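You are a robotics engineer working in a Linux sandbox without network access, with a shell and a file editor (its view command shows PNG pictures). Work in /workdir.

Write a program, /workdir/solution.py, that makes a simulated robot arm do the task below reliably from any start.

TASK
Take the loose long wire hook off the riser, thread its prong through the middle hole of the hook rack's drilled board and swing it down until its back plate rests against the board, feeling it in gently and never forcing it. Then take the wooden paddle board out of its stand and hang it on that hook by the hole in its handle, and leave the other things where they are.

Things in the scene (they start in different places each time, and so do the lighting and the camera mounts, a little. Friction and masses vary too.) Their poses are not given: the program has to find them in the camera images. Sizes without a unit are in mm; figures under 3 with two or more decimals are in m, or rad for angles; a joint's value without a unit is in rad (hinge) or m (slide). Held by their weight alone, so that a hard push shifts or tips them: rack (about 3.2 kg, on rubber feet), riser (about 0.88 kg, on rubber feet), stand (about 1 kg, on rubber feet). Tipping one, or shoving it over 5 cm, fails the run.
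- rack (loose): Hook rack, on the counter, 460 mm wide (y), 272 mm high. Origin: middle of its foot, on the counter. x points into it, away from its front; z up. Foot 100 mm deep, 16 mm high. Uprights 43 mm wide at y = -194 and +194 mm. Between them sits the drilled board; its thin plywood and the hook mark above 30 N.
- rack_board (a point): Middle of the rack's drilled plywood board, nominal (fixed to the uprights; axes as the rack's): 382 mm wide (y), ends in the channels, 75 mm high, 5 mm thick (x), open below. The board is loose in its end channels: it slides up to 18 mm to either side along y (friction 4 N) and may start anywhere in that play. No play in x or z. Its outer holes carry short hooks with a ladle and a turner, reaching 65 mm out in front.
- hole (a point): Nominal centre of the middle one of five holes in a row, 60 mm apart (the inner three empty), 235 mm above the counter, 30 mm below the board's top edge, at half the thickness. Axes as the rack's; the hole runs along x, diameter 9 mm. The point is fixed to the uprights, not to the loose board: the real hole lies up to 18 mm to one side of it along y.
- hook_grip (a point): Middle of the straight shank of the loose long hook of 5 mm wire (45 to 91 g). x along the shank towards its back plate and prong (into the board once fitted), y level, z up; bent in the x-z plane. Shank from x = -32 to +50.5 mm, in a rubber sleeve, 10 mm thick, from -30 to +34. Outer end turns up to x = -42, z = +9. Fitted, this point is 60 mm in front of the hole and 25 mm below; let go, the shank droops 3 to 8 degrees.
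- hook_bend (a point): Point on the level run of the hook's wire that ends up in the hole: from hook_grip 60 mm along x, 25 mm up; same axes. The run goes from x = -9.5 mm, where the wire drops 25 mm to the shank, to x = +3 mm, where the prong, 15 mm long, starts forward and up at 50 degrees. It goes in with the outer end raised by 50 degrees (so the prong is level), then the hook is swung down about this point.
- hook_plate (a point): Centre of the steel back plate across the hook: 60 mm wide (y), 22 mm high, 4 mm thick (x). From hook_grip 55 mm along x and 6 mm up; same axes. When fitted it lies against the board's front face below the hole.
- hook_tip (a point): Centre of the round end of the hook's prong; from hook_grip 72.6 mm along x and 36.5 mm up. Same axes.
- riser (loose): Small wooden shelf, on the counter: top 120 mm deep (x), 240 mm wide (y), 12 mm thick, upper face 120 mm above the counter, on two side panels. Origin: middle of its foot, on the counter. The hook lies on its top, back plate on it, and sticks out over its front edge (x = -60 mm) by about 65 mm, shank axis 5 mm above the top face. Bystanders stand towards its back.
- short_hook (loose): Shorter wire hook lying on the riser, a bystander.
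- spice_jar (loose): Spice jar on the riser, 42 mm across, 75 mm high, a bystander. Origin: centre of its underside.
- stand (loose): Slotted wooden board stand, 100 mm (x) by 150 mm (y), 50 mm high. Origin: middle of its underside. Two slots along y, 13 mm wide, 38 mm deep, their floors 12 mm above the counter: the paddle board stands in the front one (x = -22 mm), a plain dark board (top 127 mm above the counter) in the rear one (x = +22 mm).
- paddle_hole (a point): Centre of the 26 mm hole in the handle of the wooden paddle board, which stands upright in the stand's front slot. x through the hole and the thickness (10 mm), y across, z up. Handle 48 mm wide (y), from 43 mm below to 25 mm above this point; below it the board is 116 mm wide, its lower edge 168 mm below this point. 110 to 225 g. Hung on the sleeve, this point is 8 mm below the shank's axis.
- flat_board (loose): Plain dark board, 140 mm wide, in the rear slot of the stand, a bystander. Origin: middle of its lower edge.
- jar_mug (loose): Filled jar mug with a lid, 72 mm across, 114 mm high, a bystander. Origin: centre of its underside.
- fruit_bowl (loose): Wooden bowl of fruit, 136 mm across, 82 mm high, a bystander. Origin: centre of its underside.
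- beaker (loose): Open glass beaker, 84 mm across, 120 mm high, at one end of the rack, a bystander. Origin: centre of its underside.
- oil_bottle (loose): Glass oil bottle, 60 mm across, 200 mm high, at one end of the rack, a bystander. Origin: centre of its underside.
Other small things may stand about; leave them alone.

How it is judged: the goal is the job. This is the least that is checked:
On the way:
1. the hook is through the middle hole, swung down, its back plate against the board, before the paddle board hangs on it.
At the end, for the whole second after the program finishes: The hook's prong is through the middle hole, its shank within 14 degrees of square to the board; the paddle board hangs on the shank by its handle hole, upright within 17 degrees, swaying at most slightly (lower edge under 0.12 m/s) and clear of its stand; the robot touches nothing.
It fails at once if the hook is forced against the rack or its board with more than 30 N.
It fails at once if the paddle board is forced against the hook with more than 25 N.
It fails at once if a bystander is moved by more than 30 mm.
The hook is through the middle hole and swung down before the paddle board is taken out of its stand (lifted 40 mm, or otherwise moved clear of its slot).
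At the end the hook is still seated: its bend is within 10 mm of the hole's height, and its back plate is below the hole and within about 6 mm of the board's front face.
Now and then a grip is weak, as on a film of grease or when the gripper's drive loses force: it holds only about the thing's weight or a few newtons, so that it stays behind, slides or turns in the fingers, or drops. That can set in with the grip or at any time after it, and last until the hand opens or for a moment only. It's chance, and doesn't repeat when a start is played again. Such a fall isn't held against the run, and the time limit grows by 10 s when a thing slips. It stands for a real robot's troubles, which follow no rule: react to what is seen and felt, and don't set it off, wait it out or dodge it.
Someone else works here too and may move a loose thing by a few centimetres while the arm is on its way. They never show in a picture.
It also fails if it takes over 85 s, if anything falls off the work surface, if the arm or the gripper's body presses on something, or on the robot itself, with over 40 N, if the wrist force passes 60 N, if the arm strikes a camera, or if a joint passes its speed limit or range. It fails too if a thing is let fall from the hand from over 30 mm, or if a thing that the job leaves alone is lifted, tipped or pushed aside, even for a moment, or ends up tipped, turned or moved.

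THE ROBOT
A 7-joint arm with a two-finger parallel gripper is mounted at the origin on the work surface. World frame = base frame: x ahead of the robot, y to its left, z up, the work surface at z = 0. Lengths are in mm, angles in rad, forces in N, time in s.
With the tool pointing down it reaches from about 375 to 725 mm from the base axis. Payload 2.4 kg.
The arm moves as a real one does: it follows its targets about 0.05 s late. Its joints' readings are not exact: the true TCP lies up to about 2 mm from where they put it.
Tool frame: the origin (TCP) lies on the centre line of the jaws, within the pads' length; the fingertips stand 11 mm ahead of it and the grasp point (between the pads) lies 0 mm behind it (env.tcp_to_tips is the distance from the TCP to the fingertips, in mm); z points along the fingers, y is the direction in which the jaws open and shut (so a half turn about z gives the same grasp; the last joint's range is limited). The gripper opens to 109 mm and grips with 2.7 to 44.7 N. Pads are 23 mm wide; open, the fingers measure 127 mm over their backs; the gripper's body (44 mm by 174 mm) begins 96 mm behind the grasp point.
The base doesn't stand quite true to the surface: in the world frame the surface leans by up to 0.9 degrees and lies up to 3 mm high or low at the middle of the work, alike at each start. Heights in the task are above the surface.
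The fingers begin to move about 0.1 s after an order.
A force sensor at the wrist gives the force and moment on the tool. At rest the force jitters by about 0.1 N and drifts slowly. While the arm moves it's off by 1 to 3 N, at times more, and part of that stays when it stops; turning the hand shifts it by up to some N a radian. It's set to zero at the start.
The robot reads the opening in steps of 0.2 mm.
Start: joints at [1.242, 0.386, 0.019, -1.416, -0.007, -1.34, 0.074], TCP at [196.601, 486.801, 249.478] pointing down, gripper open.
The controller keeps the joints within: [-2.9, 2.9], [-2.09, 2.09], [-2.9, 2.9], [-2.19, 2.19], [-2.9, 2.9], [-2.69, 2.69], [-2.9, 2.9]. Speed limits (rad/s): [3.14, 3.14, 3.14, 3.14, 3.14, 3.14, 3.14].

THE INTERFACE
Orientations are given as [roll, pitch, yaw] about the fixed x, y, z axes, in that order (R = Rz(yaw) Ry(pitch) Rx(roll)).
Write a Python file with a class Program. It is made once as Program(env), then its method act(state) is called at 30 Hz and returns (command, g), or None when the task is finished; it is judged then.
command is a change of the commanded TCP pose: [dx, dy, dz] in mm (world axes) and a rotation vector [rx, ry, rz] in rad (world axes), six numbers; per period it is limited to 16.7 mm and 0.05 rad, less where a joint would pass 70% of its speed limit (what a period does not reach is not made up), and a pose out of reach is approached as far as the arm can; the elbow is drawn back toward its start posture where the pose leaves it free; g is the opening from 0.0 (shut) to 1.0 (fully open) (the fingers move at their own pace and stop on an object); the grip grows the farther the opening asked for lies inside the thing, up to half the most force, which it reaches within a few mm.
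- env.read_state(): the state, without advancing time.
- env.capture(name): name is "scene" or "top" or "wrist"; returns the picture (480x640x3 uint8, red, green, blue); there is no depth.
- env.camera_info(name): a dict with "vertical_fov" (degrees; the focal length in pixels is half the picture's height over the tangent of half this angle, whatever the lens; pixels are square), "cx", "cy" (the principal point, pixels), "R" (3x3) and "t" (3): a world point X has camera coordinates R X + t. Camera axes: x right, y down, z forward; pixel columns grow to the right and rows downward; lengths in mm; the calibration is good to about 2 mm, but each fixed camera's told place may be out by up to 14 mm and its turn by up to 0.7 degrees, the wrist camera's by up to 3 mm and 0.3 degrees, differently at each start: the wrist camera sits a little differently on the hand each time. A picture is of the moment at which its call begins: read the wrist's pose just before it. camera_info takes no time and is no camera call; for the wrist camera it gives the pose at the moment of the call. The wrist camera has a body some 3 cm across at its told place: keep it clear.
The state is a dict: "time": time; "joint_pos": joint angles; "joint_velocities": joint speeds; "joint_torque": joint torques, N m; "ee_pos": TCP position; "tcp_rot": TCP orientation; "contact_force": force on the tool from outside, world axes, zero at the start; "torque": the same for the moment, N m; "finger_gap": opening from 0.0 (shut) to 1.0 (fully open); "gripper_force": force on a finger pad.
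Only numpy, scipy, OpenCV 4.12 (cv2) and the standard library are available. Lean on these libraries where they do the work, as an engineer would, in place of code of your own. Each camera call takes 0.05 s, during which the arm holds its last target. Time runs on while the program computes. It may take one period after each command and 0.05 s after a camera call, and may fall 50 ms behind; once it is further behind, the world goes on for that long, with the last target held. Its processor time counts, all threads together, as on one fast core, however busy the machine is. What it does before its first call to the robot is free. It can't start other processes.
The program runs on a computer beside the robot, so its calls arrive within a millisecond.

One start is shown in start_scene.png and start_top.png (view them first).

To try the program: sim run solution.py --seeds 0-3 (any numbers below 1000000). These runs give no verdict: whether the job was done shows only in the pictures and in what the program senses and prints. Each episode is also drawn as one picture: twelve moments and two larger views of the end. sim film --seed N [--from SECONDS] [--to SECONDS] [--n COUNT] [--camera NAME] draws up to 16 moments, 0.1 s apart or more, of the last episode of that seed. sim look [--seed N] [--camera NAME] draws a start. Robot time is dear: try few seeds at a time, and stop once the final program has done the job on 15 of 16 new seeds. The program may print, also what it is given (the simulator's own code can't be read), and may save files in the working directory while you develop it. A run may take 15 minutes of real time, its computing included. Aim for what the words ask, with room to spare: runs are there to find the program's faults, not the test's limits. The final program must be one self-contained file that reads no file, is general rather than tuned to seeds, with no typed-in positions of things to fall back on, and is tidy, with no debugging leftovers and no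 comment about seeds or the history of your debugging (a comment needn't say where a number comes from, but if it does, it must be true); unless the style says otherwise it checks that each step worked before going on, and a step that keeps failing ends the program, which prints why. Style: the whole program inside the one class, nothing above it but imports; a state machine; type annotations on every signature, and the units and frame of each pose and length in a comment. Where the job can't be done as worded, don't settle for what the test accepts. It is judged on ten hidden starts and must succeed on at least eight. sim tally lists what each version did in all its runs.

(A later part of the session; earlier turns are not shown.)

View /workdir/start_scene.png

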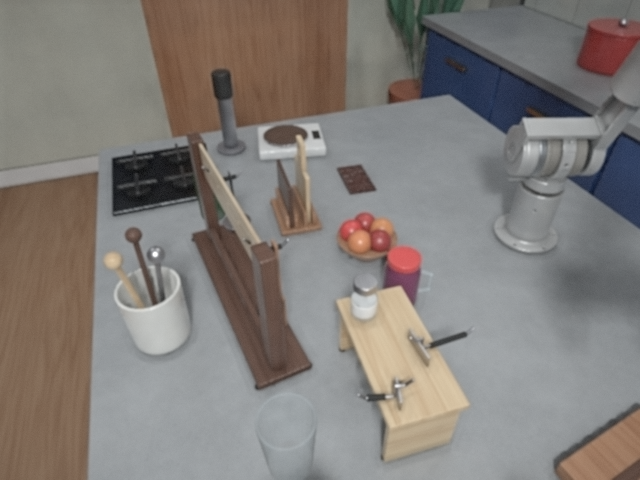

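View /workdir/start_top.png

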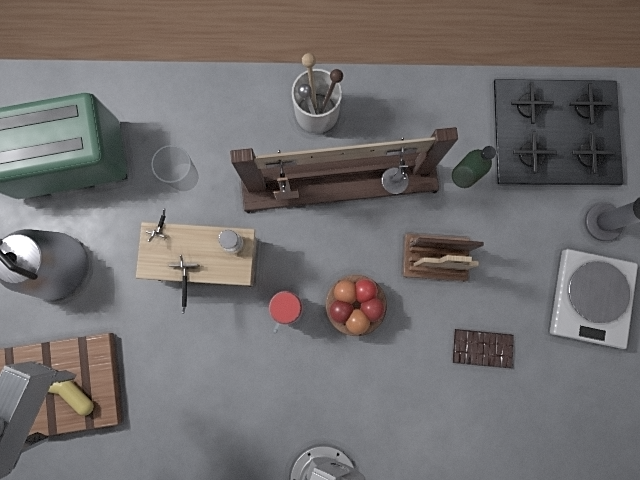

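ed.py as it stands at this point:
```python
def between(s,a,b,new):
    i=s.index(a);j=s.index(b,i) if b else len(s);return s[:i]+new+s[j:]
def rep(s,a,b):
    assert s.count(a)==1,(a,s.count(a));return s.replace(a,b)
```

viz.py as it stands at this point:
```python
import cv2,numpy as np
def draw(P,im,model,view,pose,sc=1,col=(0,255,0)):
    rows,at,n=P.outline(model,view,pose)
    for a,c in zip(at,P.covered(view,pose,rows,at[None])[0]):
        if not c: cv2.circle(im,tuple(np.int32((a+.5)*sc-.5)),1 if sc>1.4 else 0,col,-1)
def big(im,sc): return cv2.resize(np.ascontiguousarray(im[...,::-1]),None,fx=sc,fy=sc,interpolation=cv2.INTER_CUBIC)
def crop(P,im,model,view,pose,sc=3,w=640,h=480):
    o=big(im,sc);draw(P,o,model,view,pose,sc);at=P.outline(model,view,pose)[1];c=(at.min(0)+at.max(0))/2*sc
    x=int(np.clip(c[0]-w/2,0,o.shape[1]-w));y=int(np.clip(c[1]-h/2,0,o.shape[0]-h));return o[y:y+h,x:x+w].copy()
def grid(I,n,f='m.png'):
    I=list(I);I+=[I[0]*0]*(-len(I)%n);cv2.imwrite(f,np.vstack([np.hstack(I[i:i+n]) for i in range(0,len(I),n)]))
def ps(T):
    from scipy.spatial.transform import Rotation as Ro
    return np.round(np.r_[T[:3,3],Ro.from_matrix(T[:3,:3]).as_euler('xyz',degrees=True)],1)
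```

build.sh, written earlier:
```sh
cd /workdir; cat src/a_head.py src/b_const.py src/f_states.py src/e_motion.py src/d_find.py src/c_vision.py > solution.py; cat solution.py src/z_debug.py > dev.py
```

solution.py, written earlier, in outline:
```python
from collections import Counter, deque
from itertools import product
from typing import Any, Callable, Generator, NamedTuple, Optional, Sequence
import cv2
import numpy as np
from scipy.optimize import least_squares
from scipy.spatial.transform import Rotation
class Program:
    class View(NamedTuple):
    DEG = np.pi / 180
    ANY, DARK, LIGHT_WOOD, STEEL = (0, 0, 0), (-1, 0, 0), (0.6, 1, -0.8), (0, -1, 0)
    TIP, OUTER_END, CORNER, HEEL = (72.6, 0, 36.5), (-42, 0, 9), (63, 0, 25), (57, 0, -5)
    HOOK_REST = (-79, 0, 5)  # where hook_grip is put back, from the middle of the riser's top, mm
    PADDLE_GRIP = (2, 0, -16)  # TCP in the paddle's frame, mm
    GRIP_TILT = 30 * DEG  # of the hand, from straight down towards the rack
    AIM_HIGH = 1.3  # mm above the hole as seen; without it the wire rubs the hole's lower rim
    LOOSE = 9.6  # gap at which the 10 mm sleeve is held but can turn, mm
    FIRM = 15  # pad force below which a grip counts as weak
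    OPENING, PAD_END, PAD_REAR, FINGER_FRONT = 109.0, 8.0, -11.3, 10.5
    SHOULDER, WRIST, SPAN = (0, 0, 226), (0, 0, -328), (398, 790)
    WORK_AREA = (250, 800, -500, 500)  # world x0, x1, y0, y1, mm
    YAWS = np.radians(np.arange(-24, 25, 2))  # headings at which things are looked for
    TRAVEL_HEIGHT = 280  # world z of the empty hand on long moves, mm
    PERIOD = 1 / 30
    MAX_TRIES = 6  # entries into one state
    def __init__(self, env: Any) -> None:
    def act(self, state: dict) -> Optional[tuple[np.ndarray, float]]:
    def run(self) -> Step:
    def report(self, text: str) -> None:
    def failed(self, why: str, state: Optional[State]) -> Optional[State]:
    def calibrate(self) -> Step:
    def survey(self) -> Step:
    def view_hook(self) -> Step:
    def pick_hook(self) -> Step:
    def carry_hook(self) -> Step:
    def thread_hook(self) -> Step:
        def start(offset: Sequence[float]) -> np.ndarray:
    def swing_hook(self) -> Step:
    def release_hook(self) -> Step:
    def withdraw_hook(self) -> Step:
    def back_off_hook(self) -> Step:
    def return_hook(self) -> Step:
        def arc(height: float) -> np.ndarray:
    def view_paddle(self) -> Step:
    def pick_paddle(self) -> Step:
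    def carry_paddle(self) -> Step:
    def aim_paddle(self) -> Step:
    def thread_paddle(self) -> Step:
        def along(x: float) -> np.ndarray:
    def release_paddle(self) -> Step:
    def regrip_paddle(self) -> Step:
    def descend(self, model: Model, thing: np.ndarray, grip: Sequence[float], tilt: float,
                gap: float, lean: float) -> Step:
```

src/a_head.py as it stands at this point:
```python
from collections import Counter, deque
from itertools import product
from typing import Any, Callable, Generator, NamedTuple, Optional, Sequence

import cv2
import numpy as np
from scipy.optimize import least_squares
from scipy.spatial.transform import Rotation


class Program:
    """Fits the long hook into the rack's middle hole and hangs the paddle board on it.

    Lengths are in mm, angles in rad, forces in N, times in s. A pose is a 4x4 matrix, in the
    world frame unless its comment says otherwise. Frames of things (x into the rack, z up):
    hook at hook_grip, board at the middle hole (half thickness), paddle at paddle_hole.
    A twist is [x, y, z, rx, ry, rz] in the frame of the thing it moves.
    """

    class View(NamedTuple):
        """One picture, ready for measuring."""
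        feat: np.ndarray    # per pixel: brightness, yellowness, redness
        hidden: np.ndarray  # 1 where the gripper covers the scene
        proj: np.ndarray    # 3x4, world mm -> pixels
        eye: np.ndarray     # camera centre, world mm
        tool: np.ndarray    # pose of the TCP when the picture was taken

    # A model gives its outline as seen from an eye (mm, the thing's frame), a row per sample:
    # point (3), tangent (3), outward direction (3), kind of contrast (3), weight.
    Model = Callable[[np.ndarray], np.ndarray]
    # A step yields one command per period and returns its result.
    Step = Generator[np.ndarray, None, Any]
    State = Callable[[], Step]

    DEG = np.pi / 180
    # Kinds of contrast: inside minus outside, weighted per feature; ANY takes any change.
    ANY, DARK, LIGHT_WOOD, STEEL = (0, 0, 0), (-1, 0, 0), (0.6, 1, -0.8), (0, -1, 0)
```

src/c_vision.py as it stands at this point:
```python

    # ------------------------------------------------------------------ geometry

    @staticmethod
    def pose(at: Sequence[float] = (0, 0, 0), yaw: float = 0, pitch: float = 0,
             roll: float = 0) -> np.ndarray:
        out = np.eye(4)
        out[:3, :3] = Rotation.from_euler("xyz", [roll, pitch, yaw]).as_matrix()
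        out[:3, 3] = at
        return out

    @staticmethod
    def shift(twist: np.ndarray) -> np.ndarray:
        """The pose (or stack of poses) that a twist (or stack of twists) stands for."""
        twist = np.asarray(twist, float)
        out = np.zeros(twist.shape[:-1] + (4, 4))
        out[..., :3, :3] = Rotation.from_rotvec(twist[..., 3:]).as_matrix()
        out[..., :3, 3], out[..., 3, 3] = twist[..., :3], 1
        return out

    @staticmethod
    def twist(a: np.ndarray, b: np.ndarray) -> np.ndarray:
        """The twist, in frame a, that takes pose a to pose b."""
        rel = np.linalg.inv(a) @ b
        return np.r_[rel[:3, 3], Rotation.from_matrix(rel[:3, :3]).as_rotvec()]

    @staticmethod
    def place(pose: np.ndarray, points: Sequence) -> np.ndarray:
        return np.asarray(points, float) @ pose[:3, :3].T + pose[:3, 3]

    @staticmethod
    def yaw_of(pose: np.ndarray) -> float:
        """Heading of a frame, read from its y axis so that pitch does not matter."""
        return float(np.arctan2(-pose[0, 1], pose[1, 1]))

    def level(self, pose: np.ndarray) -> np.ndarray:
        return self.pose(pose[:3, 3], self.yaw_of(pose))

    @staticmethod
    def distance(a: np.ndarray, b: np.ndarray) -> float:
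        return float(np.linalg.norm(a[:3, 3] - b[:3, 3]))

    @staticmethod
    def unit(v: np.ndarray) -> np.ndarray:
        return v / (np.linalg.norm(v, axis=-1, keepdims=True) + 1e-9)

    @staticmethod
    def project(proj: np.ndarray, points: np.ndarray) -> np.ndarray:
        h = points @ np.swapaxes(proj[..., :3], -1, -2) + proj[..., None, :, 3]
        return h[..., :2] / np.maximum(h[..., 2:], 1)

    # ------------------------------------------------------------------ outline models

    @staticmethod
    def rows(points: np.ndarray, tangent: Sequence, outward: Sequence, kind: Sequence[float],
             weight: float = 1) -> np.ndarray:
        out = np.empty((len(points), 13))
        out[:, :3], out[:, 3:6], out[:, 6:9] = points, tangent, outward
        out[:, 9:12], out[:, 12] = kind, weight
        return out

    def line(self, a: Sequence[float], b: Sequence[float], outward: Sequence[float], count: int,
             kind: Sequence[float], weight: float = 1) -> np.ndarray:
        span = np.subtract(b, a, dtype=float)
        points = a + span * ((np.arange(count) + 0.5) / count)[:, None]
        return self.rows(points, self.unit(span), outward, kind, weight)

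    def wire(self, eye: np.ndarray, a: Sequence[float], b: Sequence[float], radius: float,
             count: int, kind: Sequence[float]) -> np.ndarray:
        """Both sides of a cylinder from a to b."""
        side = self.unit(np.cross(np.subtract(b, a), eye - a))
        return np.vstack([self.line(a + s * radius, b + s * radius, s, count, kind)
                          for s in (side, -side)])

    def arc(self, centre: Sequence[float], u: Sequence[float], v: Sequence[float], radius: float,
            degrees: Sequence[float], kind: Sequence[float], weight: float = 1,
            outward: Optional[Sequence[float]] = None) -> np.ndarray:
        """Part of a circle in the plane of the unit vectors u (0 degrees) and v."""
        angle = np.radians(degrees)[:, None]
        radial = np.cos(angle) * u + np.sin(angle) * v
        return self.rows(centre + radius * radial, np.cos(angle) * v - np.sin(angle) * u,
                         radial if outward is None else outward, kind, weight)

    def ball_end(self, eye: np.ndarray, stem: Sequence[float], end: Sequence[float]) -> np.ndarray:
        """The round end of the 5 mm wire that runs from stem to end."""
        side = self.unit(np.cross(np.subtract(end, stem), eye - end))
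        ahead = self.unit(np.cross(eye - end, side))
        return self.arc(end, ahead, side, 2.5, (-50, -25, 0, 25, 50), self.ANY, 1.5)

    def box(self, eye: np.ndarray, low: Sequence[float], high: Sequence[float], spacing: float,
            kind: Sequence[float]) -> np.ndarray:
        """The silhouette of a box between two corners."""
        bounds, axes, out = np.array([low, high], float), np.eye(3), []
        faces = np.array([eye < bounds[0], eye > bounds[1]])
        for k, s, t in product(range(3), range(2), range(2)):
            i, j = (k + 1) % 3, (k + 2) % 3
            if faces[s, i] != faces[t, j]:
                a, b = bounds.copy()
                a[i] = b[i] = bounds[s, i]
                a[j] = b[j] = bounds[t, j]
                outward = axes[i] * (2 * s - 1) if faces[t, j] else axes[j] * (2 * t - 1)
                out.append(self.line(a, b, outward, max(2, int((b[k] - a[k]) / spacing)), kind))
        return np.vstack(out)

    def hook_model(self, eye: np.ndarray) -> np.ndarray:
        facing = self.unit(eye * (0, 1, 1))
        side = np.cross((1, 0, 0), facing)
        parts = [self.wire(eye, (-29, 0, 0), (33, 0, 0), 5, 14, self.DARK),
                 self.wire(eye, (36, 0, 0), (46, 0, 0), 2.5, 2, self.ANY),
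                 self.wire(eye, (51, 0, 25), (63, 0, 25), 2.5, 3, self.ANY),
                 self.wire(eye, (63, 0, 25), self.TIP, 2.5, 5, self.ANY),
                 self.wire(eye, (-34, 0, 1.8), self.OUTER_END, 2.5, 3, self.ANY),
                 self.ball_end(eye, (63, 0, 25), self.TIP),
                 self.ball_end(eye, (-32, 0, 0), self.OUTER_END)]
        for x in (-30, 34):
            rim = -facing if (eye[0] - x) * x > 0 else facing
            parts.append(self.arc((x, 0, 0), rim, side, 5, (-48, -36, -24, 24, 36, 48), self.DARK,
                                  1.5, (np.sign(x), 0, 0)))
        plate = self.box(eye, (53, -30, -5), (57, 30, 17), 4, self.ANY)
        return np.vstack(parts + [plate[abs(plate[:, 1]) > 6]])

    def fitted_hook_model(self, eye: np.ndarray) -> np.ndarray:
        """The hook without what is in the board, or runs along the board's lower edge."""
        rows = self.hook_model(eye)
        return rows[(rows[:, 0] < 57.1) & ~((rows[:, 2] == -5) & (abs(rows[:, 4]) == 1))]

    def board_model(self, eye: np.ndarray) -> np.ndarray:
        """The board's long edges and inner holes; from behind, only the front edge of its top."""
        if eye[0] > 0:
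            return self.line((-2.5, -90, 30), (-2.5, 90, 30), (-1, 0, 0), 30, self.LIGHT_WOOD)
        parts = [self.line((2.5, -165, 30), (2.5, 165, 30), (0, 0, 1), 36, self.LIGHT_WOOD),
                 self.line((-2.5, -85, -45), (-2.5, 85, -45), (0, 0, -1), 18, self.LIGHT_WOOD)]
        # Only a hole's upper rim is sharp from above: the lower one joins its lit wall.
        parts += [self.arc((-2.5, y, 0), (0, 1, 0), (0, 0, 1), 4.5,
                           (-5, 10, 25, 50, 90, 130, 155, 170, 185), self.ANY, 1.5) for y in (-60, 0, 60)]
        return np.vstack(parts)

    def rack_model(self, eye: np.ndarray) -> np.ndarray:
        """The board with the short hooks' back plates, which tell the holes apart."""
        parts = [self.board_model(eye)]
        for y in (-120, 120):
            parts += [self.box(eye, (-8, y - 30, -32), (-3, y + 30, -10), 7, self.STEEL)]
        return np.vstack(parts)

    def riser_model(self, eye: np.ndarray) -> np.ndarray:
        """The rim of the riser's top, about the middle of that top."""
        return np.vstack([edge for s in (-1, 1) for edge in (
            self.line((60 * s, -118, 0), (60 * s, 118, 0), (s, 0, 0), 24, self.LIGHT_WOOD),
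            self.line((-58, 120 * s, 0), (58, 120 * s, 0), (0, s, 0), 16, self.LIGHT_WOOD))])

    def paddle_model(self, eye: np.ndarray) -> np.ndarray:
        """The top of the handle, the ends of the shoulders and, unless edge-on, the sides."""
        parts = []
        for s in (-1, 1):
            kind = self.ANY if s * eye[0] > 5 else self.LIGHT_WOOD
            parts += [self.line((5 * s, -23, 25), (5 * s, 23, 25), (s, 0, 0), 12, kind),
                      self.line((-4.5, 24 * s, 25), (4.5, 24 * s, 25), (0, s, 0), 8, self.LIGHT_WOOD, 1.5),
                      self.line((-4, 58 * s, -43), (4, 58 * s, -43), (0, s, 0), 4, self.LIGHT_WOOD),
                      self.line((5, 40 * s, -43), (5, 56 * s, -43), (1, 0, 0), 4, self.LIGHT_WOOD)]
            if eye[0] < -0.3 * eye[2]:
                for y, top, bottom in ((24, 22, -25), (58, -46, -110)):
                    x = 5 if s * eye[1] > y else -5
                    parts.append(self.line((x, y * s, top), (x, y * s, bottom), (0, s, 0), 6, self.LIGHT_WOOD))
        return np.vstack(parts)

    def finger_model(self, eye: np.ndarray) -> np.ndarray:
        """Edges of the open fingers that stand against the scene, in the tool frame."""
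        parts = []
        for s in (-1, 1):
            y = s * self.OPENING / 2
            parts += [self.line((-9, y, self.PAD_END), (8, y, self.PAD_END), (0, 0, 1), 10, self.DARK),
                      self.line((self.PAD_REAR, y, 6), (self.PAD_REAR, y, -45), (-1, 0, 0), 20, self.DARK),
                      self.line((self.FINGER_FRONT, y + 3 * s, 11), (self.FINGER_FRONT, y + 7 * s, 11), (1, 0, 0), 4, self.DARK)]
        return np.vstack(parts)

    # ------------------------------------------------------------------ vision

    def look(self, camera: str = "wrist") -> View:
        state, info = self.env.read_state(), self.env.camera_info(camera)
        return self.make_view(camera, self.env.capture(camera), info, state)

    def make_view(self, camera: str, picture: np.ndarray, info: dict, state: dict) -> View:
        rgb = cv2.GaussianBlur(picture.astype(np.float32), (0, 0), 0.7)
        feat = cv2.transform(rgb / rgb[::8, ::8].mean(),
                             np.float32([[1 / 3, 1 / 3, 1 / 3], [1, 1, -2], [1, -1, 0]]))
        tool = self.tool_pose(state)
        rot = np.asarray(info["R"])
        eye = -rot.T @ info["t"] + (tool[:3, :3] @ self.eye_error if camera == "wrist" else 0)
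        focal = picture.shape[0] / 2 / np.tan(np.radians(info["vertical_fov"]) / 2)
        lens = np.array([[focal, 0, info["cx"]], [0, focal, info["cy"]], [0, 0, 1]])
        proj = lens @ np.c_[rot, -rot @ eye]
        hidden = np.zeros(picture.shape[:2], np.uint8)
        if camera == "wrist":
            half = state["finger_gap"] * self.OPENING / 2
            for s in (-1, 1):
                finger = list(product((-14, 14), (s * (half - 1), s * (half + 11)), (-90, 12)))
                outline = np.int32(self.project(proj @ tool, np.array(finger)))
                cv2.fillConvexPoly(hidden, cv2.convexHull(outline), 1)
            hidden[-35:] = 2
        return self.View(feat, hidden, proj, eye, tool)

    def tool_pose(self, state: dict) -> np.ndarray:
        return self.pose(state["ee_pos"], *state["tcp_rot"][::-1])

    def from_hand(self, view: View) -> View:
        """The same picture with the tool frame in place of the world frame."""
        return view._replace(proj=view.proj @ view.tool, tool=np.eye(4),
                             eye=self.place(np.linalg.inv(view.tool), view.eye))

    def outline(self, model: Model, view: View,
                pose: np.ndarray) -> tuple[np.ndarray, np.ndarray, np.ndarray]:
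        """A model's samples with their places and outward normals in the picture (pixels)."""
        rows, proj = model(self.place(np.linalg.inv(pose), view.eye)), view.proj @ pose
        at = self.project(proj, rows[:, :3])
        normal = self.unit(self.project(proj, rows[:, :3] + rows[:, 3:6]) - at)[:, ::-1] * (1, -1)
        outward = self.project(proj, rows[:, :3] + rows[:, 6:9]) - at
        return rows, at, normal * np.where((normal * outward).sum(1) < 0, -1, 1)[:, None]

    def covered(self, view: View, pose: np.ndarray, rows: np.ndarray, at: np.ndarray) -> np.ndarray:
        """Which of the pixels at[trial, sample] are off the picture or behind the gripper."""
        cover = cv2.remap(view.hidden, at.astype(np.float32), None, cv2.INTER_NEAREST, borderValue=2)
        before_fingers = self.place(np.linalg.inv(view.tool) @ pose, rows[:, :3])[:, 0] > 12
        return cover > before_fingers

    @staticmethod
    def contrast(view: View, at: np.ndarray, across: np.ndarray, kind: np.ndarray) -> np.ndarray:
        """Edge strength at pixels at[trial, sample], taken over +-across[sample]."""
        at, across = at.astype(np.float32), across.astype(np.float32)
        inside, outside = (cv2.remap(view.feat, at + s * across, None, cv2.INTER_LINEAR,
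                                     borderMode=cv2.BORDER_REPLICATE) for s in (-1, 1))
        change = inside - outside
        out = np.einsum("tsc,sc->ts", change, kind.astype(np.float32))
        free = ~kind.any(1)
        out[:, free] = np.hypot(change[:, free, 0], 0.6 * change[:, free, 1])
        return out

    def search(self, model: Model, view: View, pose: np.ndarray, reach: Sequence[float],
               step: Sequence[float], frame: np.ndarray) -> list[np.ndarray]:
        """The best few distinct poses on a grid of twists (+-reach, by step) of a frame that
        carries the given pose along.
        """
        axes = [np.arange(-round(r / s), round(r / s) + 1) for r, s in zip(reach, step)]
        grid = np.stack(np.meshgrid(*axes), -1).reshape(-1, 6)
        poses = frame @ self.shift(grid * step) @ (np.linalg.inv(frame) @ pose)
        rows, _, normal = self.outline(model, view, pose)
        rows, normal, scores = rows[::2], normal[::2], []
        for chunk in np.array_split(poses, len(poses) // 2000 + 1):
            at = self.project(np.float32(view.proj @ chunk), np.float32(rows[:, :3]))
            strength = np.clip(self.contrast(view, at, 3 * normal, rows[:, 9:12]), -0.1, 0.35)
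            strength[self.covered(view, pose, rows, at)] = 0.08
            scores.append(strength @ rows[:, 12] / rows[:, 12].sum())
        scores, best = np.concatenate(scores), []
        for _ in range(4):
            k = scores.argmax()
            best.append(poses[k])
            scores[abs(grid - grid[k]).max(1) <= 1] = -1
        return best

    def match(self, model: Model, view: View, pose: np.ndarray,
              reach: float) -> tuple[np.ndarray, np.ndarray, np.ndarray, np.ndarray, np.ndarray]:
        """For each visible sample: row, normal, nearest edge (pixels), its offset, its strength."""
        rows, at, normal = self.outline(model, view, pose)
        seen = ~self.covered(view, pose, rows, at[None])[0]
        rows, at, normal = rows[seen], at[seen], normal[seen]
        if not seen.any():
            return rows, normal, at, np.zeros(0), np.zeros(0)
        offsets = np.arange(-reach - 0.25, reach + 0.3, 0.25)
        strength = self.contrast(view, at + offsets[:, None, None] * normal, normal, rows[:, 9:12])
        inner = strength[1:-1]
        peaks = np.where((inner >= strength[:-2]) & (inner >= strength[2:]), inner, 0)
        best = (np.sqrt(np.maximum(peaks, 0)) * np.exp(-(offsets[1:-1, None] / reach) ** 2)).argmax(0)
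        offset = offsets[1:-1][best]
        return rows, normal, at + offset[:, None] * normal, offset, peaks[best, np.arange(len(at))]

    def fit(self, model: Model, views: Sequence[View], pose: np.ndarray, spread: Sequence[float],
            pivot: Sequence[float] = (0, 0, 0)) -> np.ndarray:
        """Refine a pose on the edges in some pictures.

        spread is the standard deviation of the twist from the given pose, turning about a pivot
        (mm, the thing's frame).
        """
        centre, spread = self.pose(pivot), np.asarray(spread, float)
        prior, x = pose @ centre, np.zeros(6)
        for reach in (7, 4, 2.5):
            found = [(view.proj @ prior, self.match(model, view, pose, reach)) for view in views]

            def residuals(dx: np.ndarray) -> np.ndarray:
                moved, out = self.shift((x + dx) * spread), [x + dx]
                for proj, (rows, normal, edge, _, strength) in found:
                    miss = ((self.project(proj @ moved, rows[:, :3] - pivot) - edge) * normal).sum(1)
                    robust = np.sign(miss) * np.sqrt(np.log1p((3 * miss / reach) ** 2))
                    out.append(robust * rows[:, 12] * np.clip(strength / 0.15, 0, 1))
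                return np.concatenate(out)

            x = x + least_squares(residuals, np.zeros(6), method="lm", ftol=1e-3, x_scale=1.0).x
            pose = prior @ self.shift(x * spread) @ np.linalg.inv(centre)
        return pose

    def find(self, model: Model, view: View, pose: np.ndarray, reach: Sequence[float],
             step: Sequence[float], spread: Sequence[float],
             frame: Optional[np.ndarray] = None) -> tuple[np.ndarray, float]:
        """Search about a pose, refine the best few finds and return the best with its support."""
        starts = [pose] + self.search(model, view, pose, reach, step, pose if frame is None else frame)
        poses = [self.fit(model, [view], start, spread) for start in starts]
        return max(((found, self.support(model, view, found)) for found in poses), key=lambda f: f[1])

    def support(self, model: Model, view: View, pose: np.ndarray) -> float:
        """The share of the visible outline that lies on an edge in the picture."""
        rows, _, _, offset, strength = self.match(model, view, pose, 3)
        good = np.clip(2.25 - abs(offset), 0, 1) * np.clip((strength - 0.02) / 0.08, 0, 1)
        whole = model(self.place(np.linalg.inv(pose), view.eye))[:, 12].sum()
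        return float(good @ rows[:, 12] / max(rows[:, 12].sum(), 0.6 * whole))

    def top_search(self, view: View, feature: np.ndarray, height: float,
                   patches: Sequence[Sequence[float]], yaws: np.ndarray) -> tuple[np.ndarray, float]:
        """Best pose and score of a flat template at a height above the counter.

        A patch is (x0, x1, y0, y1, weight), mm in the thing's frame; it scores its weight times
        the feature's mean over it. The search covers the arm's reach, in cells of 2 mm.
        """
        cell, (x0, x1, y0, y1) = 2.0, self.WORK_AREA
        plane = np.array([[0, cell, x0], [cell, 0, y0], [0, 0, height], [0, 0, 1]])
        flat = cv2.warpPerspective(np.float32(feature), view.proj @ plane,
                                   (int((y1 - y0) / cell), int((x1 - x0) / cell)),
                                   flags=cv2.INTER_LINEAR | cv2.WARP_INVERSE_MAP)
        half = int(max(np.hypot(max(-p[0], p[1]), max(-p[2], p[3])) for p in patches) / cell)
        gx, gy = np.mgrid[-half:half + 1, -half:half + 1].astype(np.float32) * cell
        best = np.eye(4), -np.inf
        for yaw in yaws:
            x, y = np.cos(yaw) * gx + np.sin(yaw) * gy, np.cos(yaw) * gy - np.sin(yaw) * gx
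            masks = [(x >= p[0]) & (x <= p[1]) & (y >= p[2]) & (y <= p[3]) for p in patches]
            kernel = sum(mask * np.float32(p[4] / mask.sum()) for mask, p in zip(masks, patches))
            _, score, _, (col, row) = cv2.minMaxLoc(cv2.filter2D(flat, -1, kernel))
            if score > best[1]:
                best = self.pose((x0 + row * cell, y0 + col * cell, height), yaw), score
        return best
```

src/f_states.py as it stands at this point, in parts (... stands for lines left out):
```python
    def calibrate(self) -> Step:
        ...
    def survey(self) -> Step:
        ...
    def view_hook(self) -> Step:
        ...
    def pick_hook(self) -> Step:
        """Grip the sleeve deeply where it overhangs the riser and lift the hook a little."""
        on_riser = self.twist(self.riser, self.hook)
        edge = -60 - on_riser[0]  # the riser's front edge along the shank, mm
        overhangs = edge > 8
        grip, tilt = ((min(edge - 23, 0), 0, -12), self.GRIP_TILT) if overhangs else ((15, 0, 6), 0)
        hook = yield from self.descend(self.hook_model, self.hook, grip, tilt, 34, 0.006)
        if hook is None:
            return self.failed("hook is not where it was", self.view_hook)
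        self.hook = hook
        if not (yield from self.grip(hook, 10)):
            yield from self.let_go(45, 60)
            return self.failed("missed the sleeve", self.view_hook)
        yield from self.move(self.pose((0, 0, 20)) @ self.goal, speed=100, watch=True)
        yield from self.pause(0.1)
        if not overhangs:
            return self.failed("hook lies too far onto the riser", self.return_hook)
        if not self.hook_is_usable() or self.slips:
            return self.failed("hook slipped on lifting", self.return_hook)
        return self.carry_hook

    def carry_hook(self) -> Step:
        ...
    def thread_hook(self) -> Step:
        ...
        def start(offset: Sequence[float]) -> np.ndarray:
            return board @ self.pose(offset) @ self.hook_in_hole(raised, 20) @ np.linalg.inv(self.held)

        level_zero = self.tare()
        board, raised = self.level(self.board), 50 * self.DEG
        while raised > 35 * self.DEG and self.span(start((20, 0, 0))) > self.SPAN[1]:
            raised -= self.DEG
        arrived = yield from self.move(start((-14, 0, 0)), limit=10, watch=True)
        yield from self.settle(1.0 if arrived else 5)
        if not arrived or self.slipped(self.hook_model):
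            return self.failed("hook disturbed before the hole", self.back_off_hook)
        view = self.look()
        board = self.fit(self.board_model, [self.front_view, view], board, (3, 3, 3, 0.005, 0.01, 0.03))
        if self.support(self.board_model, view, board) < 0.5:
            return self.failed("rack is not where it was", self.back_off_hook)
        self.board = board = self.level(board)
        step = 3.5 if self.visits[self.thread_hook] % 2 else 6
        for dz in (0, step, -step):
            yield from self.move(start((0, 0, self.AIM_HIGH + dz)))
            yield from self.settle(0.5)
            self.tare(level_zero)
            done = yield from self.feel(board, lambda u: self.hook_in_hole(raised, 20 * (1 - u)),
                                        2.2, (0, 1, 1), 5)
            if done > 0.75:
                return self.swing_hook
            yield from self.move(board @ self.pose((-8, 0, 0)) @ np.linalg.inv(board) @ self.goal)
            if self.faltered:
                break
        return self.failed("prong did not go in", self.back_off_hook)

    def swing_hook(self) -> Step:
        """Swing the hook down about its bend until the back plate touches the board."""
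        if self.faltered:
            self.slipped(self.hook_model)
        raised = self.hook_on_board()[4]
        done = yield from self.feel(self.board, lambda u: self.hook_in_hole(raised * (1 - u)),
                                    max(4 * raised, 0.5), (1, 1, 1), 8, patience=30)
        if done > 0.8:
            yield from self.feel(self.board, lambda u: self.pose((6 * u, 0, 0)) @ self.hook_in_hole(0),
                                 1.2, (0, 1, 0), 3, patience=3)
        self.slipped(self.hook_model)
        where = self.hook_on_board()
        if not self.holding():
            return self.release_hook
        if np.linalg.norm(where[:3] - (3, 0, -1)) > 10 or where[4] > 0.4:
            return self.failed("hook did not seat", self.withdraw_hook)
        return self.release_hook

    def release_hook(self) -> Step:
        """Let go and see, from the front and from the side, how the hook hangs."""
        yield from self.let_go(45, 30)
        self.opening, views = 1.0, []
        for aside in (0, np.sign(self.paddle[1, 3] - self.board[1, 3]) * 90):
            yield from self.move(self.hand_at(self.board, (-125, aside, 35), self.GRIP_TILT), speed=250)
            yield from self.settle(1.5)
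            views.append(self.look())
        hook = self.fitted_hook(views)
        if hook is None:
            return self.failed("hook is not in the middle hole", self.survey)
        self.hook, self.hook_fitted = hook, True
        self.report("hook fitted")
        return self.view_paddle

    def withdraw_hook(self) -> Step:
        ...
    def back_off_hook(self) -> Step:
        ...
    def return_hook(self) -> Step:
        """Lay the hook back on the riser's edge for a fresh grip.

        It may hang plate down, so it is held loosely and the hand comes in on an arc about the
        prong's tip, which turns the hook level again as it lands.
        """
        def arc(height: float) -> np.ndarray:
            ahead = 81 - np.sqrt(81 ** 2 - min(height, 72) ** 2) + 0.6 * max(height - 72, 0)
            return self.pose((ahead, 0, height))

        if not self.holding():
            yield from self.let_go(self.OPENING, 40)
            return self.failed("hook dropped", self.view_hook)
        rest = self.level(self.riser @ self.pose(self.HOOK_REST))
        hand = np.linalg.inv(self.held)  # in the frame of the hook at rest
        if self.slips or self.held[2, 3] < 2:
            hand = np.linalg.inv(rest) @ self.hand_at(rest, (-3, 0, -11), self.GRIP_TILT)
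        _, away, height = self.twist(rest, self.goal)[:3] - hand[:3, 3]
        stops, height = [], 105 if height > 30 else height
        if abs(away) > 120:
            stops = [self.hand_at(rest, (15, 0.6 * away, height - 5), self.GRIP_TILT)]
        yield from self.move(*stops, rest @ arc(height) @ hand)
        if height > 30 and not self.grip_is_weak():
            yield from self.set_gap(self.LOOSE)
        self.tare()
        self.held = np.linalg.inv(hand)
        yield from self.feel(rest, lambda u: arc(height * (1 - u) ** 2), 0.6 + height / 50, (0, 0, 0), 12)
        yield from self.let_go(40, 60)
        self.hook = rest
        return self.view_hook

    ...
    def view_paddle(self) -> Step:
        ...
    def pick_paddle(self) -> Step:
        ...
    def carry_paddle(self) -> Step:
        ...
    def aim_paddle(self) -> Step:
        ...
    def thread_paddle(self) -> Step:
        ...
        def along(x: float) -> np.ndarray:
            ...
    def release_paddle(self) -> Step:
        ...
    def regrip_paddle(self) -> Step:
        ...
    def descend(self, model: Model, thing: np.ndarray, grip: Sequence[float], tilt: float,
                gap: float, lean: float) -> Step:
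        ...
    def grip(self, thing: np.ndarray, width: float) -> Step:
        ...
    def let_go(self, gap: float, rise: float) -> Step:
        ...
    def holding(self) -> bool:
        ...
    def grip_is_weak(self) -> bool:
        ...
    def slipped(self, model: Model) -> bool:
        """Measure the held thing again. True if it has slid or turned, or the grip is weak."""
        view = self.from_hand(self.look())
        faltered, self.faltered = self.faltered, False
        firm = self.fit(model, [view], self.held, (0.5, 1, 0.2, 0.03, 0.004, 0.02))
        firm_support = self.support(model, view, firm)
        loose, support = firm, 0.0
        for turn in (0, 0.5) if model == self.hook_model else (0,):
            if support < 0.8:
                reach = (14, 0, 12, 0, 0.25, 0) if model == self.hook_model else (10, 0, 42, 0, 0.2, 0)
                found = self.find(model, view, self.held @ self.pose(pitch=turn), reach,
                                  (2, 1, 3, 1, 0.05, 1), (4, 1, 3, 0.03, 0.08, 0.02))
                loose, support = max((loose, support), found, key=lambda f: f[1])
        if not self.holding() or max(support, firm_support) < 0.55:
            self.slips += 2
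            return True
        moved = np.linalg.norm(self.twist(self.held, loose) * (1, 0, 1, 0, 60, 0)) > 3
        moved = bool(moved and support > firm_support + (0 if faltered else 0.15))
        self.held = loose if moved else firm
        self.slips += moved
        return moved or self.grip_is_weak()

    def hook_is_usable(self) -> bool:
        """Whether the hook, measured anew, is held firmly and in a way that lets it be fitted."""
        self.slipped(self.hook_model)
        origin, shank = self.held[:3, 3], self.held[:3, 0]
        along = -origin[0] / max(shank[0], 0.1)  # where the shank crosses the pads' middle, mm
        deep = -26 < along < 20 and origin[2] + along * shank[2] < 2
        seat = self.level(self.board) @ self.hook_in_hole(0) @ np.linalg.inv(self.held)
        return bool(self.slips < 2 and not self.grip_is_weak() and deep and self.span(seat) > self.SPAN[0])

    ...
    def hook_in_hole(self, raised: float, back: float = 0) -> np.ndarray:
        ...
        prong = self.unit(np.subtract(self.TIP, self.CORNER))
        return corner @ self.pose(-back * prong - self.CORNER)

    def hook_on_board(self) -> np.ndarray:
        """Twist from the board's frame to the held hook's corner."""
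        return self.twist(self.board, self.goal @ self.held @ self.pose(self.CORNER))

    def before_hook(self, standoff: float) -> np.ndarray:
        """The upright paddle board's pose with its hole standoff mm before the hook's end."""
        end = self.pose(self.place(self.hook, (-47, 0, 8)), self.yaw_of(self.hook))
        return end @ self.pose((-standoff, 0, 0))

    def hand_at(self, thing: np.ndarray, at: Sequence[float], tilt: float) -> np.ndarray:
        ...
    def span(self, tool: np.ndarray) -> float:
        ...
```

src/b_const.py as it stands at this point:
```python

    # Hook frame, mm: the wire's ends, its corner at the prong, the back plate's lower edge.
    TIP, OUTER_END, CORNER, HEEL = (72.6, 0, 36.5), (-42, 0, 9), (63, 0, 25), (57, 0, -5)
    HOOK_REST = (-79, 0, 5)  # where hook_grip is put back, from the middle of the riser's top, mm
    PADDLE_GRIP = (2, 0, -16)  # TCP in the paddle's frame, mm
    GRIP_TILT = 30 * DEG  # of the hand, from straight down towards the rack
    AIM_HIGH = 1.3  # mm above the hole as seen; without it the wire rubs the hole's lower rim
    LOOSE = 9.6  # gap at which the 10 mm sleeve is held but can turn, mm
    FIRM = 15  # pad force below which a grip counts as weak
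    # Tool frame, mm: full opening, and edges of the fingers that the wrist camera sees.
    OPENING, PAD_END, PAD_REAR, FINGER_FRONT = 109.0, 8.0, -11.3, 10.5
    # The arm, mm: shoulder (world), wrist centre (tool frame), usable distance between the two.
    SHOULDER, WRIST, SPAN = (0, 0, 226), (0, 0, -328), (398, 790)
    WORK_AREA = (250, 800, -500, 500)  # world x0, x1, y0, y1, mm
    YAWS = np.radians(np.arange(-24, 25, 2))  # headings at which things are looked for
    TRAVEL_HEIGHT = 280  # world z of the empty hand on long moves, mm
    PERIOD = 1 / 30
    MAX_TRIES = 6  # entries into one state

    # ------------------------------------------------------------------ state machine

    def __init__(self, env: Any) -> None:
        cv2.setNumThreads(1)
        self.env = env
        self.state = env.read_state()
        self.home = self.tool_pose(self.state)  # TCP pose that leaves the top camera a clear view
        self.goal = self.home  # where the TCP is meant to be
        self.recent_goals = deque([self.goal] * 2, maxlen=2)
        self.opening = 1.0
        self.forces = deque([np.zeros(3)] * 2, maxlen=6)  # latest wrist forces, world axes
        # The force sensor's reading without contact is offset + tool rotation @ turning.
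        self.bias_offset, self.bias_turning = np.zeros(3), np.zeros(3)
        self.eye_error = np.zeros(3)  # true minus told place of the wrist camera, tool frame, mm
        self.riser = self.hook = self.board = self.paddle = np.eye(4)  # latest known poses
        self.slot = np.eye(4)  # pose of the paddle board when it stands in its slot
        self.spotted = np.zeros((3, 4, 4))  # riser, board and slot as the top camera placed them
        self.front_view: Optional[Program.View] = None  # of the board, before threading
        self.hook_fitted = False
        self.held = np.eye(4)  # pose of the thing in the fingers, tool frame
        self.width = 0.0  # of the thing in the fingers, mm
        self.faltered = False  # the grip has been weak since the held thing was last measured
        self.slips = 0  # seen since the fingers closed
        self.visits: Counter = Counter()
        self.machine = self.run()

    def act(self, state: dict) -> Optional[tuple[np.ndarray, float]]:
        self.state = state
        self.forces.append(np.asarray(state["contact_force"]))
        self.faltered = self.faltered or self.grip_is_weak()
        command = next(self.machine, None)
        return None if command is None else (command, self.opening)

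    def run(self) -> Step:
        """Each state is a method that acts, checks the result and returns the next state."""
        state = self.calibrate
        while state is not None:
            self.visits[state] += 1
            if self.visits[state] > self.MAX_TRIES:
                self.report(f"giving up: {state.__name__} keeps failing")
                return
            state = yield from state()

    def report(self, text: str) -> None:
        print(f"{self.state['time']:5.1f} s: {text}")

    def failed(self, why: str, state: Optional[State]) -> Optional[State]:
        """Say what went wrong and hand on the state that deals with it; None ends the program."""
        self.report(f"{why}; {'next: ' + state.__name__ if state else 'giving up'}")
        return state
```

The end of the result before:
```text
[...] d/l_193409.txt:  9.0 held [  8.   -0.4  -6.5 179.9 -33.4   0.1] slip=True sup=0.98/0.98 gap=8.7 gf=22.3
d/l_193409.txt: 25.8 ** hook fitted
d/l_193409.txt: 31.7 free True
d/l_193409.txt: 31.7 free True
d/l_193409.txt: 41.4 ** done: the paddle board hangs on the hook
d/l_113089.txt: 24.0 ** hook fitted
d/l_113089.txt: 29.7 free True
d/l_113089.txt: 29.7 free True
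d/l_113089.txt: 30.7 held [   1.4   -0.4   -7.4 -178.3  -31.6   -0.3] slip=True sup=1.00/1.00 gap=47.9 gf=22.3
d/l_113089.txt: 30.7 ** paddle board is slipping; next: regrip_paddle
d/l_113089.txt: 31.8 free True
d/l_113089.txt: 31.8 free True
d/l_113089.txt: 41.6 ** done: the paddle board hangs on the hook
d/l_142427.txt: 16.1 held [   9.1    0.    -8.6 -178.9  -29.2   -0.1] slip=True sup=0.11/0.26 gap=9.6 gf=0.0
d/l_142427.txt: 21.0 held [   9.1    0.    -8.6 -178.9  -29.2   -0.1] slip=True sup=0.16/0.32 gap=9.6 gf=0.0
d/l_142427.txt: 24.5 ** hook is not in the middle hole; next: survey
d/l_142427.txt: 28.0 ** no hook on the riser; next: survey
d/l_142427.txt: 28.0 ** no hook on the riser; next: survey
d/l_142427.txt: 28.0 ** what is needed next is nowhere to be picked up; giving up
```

```bash
cd /workdir; python3 - <<'E'
from ed import *
s=open('src/a_head.py').read()
s=rep(s,"# 1 where the gripper covers the scene","# 1 on the fingers, 2 on the gripper's body")
s=rep(s,"was taken\n","was taken\n        gap: float          # between the fingers then, mm\n")
open('src/a_head.py','w').write(s)
s=open('src/c_vision.py').read()
s=rep(s,"""        before_fingers = self.place(np.linalg.inv(view.tool) @ pose, rows[:, :3])[:, 0] > 12
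        return cover > before_fingers""","""        x, y, _ = self.place(np.linalg.inv(view.tool) @ pose, rows[:, :3]).T
        clear_of_fingers = (x > 12) | ((abs(y) < view.gap / 2 + 2) & (view.gap > 30))
        return cover > clear_of_fingers""")
s=rep(s,"""            half = state["finger_gap"] * self.OPENING / 2
""","")
s=rep(s,"(s * (half - 1), s * (half + 11))","(s * (gap / 2 - 1), s * (gap / 2 + 11))")
s=rep(s,"        tool = self.tool_pose(state)\n","        tool, gap = self.tool_pose(state), state[\"finger_gap\"] * self.OPENING\n")
s=rep(s,"proj, eye, tool)","proj, eye, tool, gap)")
open('src/c_vision.py','w').write(s)
s=open('src/f_states.py').read()
s=rep(s,"""        if not self.holding() or max(support, firm_support) < 0.55:
            self.slips += 2
            return True""","""        self.in_sight = self.holding() and max(support, firm_support) > 0.5
        if not self.in_sight:
            return True""")
s=rep(s,"return bool(self.slips < 2 and not self.grip_is_weak() and deep and self.span(seat) > self.SPAN[0])","""firm = self.in_sight and self.slips < 2 and not self.grip_is_weak()
        return bool(firm and deep and self.span(seat) > self.SPAN[0])""")
s=rep(s,"if self.slips or self.held[2, 3] < 2:","if self.hook_overhung:")
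s=s.replace("        overhangs = edge > 8\n","        self.hook_overhung = overhangs = edge > 8\n")
s=between(s,"        if self.faltered:\n            self.slipped(self.hook_model)\n        raised","    def release_hook",'''        if self.faltered:
            self.slipped(self.hook_model)
            if not (self.in_sight and self.corner_is_in_hole()):
                return self.failed("hook slipped at the hole", self.withdraw_hook)
        raised, touched = self.hook_on_board()[4], False
        done = yield from self.feel(self.board, lambda u: self.hook_in_hole(raised * (1 - u)),
                                    max(4 * raised, 0.5), (1, 1, 1), 8, patience=30)
        if done > 0.8:
            done = yield from self.feel(self.board, lambda u: self.pose((6 * u, 0, 0)), 1.2,
                                        (0, 1, 0), 3, patience=3)
            touched = done < 1
        self.slipped(self.hook_model)
        seated = self.corner_is_in_hole() and self.hook_on_board()[4] < 0.4 if self.in_sight else touched
        if seated or not self.holding():
            return self.release_hook
        return self.failed("hook did not seat", self.withdraw_hook)

''')
s=rep(s,"    def before_hook(",'''    def corner_is_in_hole(self) -> bool:
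        x, y, z = self.hook_on_board()[:3]
        return bool(abs(x) < 11 and np.hypot(y, z) < 9)

    def before_hook(''')
open('src/f_states.py','w').write(s)
s=open('src/b_const.py').read()
s=rep(s,"        self.slips = 0","        self.in_sight = True  # the held thing was found when last measured\n        self.slips = 0")
s=rep(s,"        self.hook_fitted = False\n","        self.hook_overhung = True  # the sleeve stuck out far enough for a deep grip\n        self.hook_fitted = False\n")
open('src/b_const.py','w').write(s)
E
sh build.sh; cat > t8.py <<'E'
import pickle,cv2,numpy as np
from solution import Program
from viz import *
P=Program.__new__(Program);O=[]
log,pics,fits,P.eye_error=pickle.load(open('d/r_79661.pkl','rb'))
held=[f for f in fits if f[0]=='paddle_model' and abs(f[2][0,3])<100][0][2]
for p in pics:
    if p[0]=='wrist' and 30<p[3]['time']<41:
        v=P.from_hand(P.make_view(*p));r,s=P.find(P.paddle_model,v,held,(10,0,42,0,.2,0),(2,1,3,1,.05,1),(4,1,3,.03,.08,.02));held=r
        print(p[3]['time'],ps(r),s,ps(P.tool_pose(p[3])@r));O.append(crop(P,p[1],P.paddle_model,v,r,2,480,360))
grid(O,4)
E
python3 t8.py
```

View /workdir/m.png

```text
30.625 [ 6.400e+00 -2.000e-01 -1.510e+01 -1.797e+02 -3.110e+01 -1.000e-01] 0.9351754587585643 [ 4.546e+02  2.683e+02  2.261e+02  3.000e-01 -0.000e+00 -1.100e+00]
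32.425 [ -7.5  -0.5   8.1 180.  -31.8   0.3] 0.9760706932456406 [ 4.804e+02  3.300e+00  1.811e+02 -2.000e-01  7.000e-01  2.000e-01]
32.9083 [ -16.    -1.4   22.1 -178.5  -31.1   -0.2] 0.9082858010839957 [482.9   4.5 164.5   0.5  -0.9   0.6]
33.425 [ -11.8   -1.5   24.1 -178.5  -31.1    0.2] 0.9172296460788205 [ 4.847e+02  3.800e+00  1.646e+02  7.000e-01 -6.000e-01  2.000e-01]
34.4083 [ -11.7   -1.5   24.1 -178.5  -30.9    0.4] 0.8881785501989553 [ 4.863e+02  3.400e+00  2.181e+02  1.300e+00 -5.000e-01 -1.000e-01]
35.8417 [ -11.7   -1.6   24.  -178.4  -31.1    0.2] 0.892845203291695 [ 4.812e+02 -1.260e+01  3.170e+02  1.400e+00 -3.000e-01  7.000e-01]
35.8917 [-1.180e+01 -1.500e+00  2.410e+01 -1.783e+02 -3.120e+01  1.000e-01] 0.9018710404634476 [ 4.811e+02 -1.140e+01  3.167e+02  1.400e+00 -2.000e-01  1.000e+00]
37.6083 [ -11.7   -1.6   24.  -178.4  -31.2    0.3] 0.8960498433630422 [ 5.121e+02 -1.300e+01  2.185e+02  1.200e+00 -3.000e-01  1.500e+00]
37.6583 [ -11.7   -1.5   24.  -178.4  -31.1    0.3] 0.8950472150771123 [ 5.121e+02 -1.290e+01  2.184e+02  1.200e+00 -4.000e-01  1.400e+00]
38.075 [ -11.6   -1.5   24.  -178.6  -30.8    0.6] 0.8727127196934988 [ 5.182e+02 -1.340e+01  2.179e+02  1.100e+00 -5.000e-01  1.100e+00]
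40.3917 [ -11.8   -1.5   24.2 -178.4  -31.1    0.3] 0.8423604591275161 [ 5.146e+02 -1.300e+01  2.177e+02  1.300e+00 -2.000e-01  1.500e+00]
```

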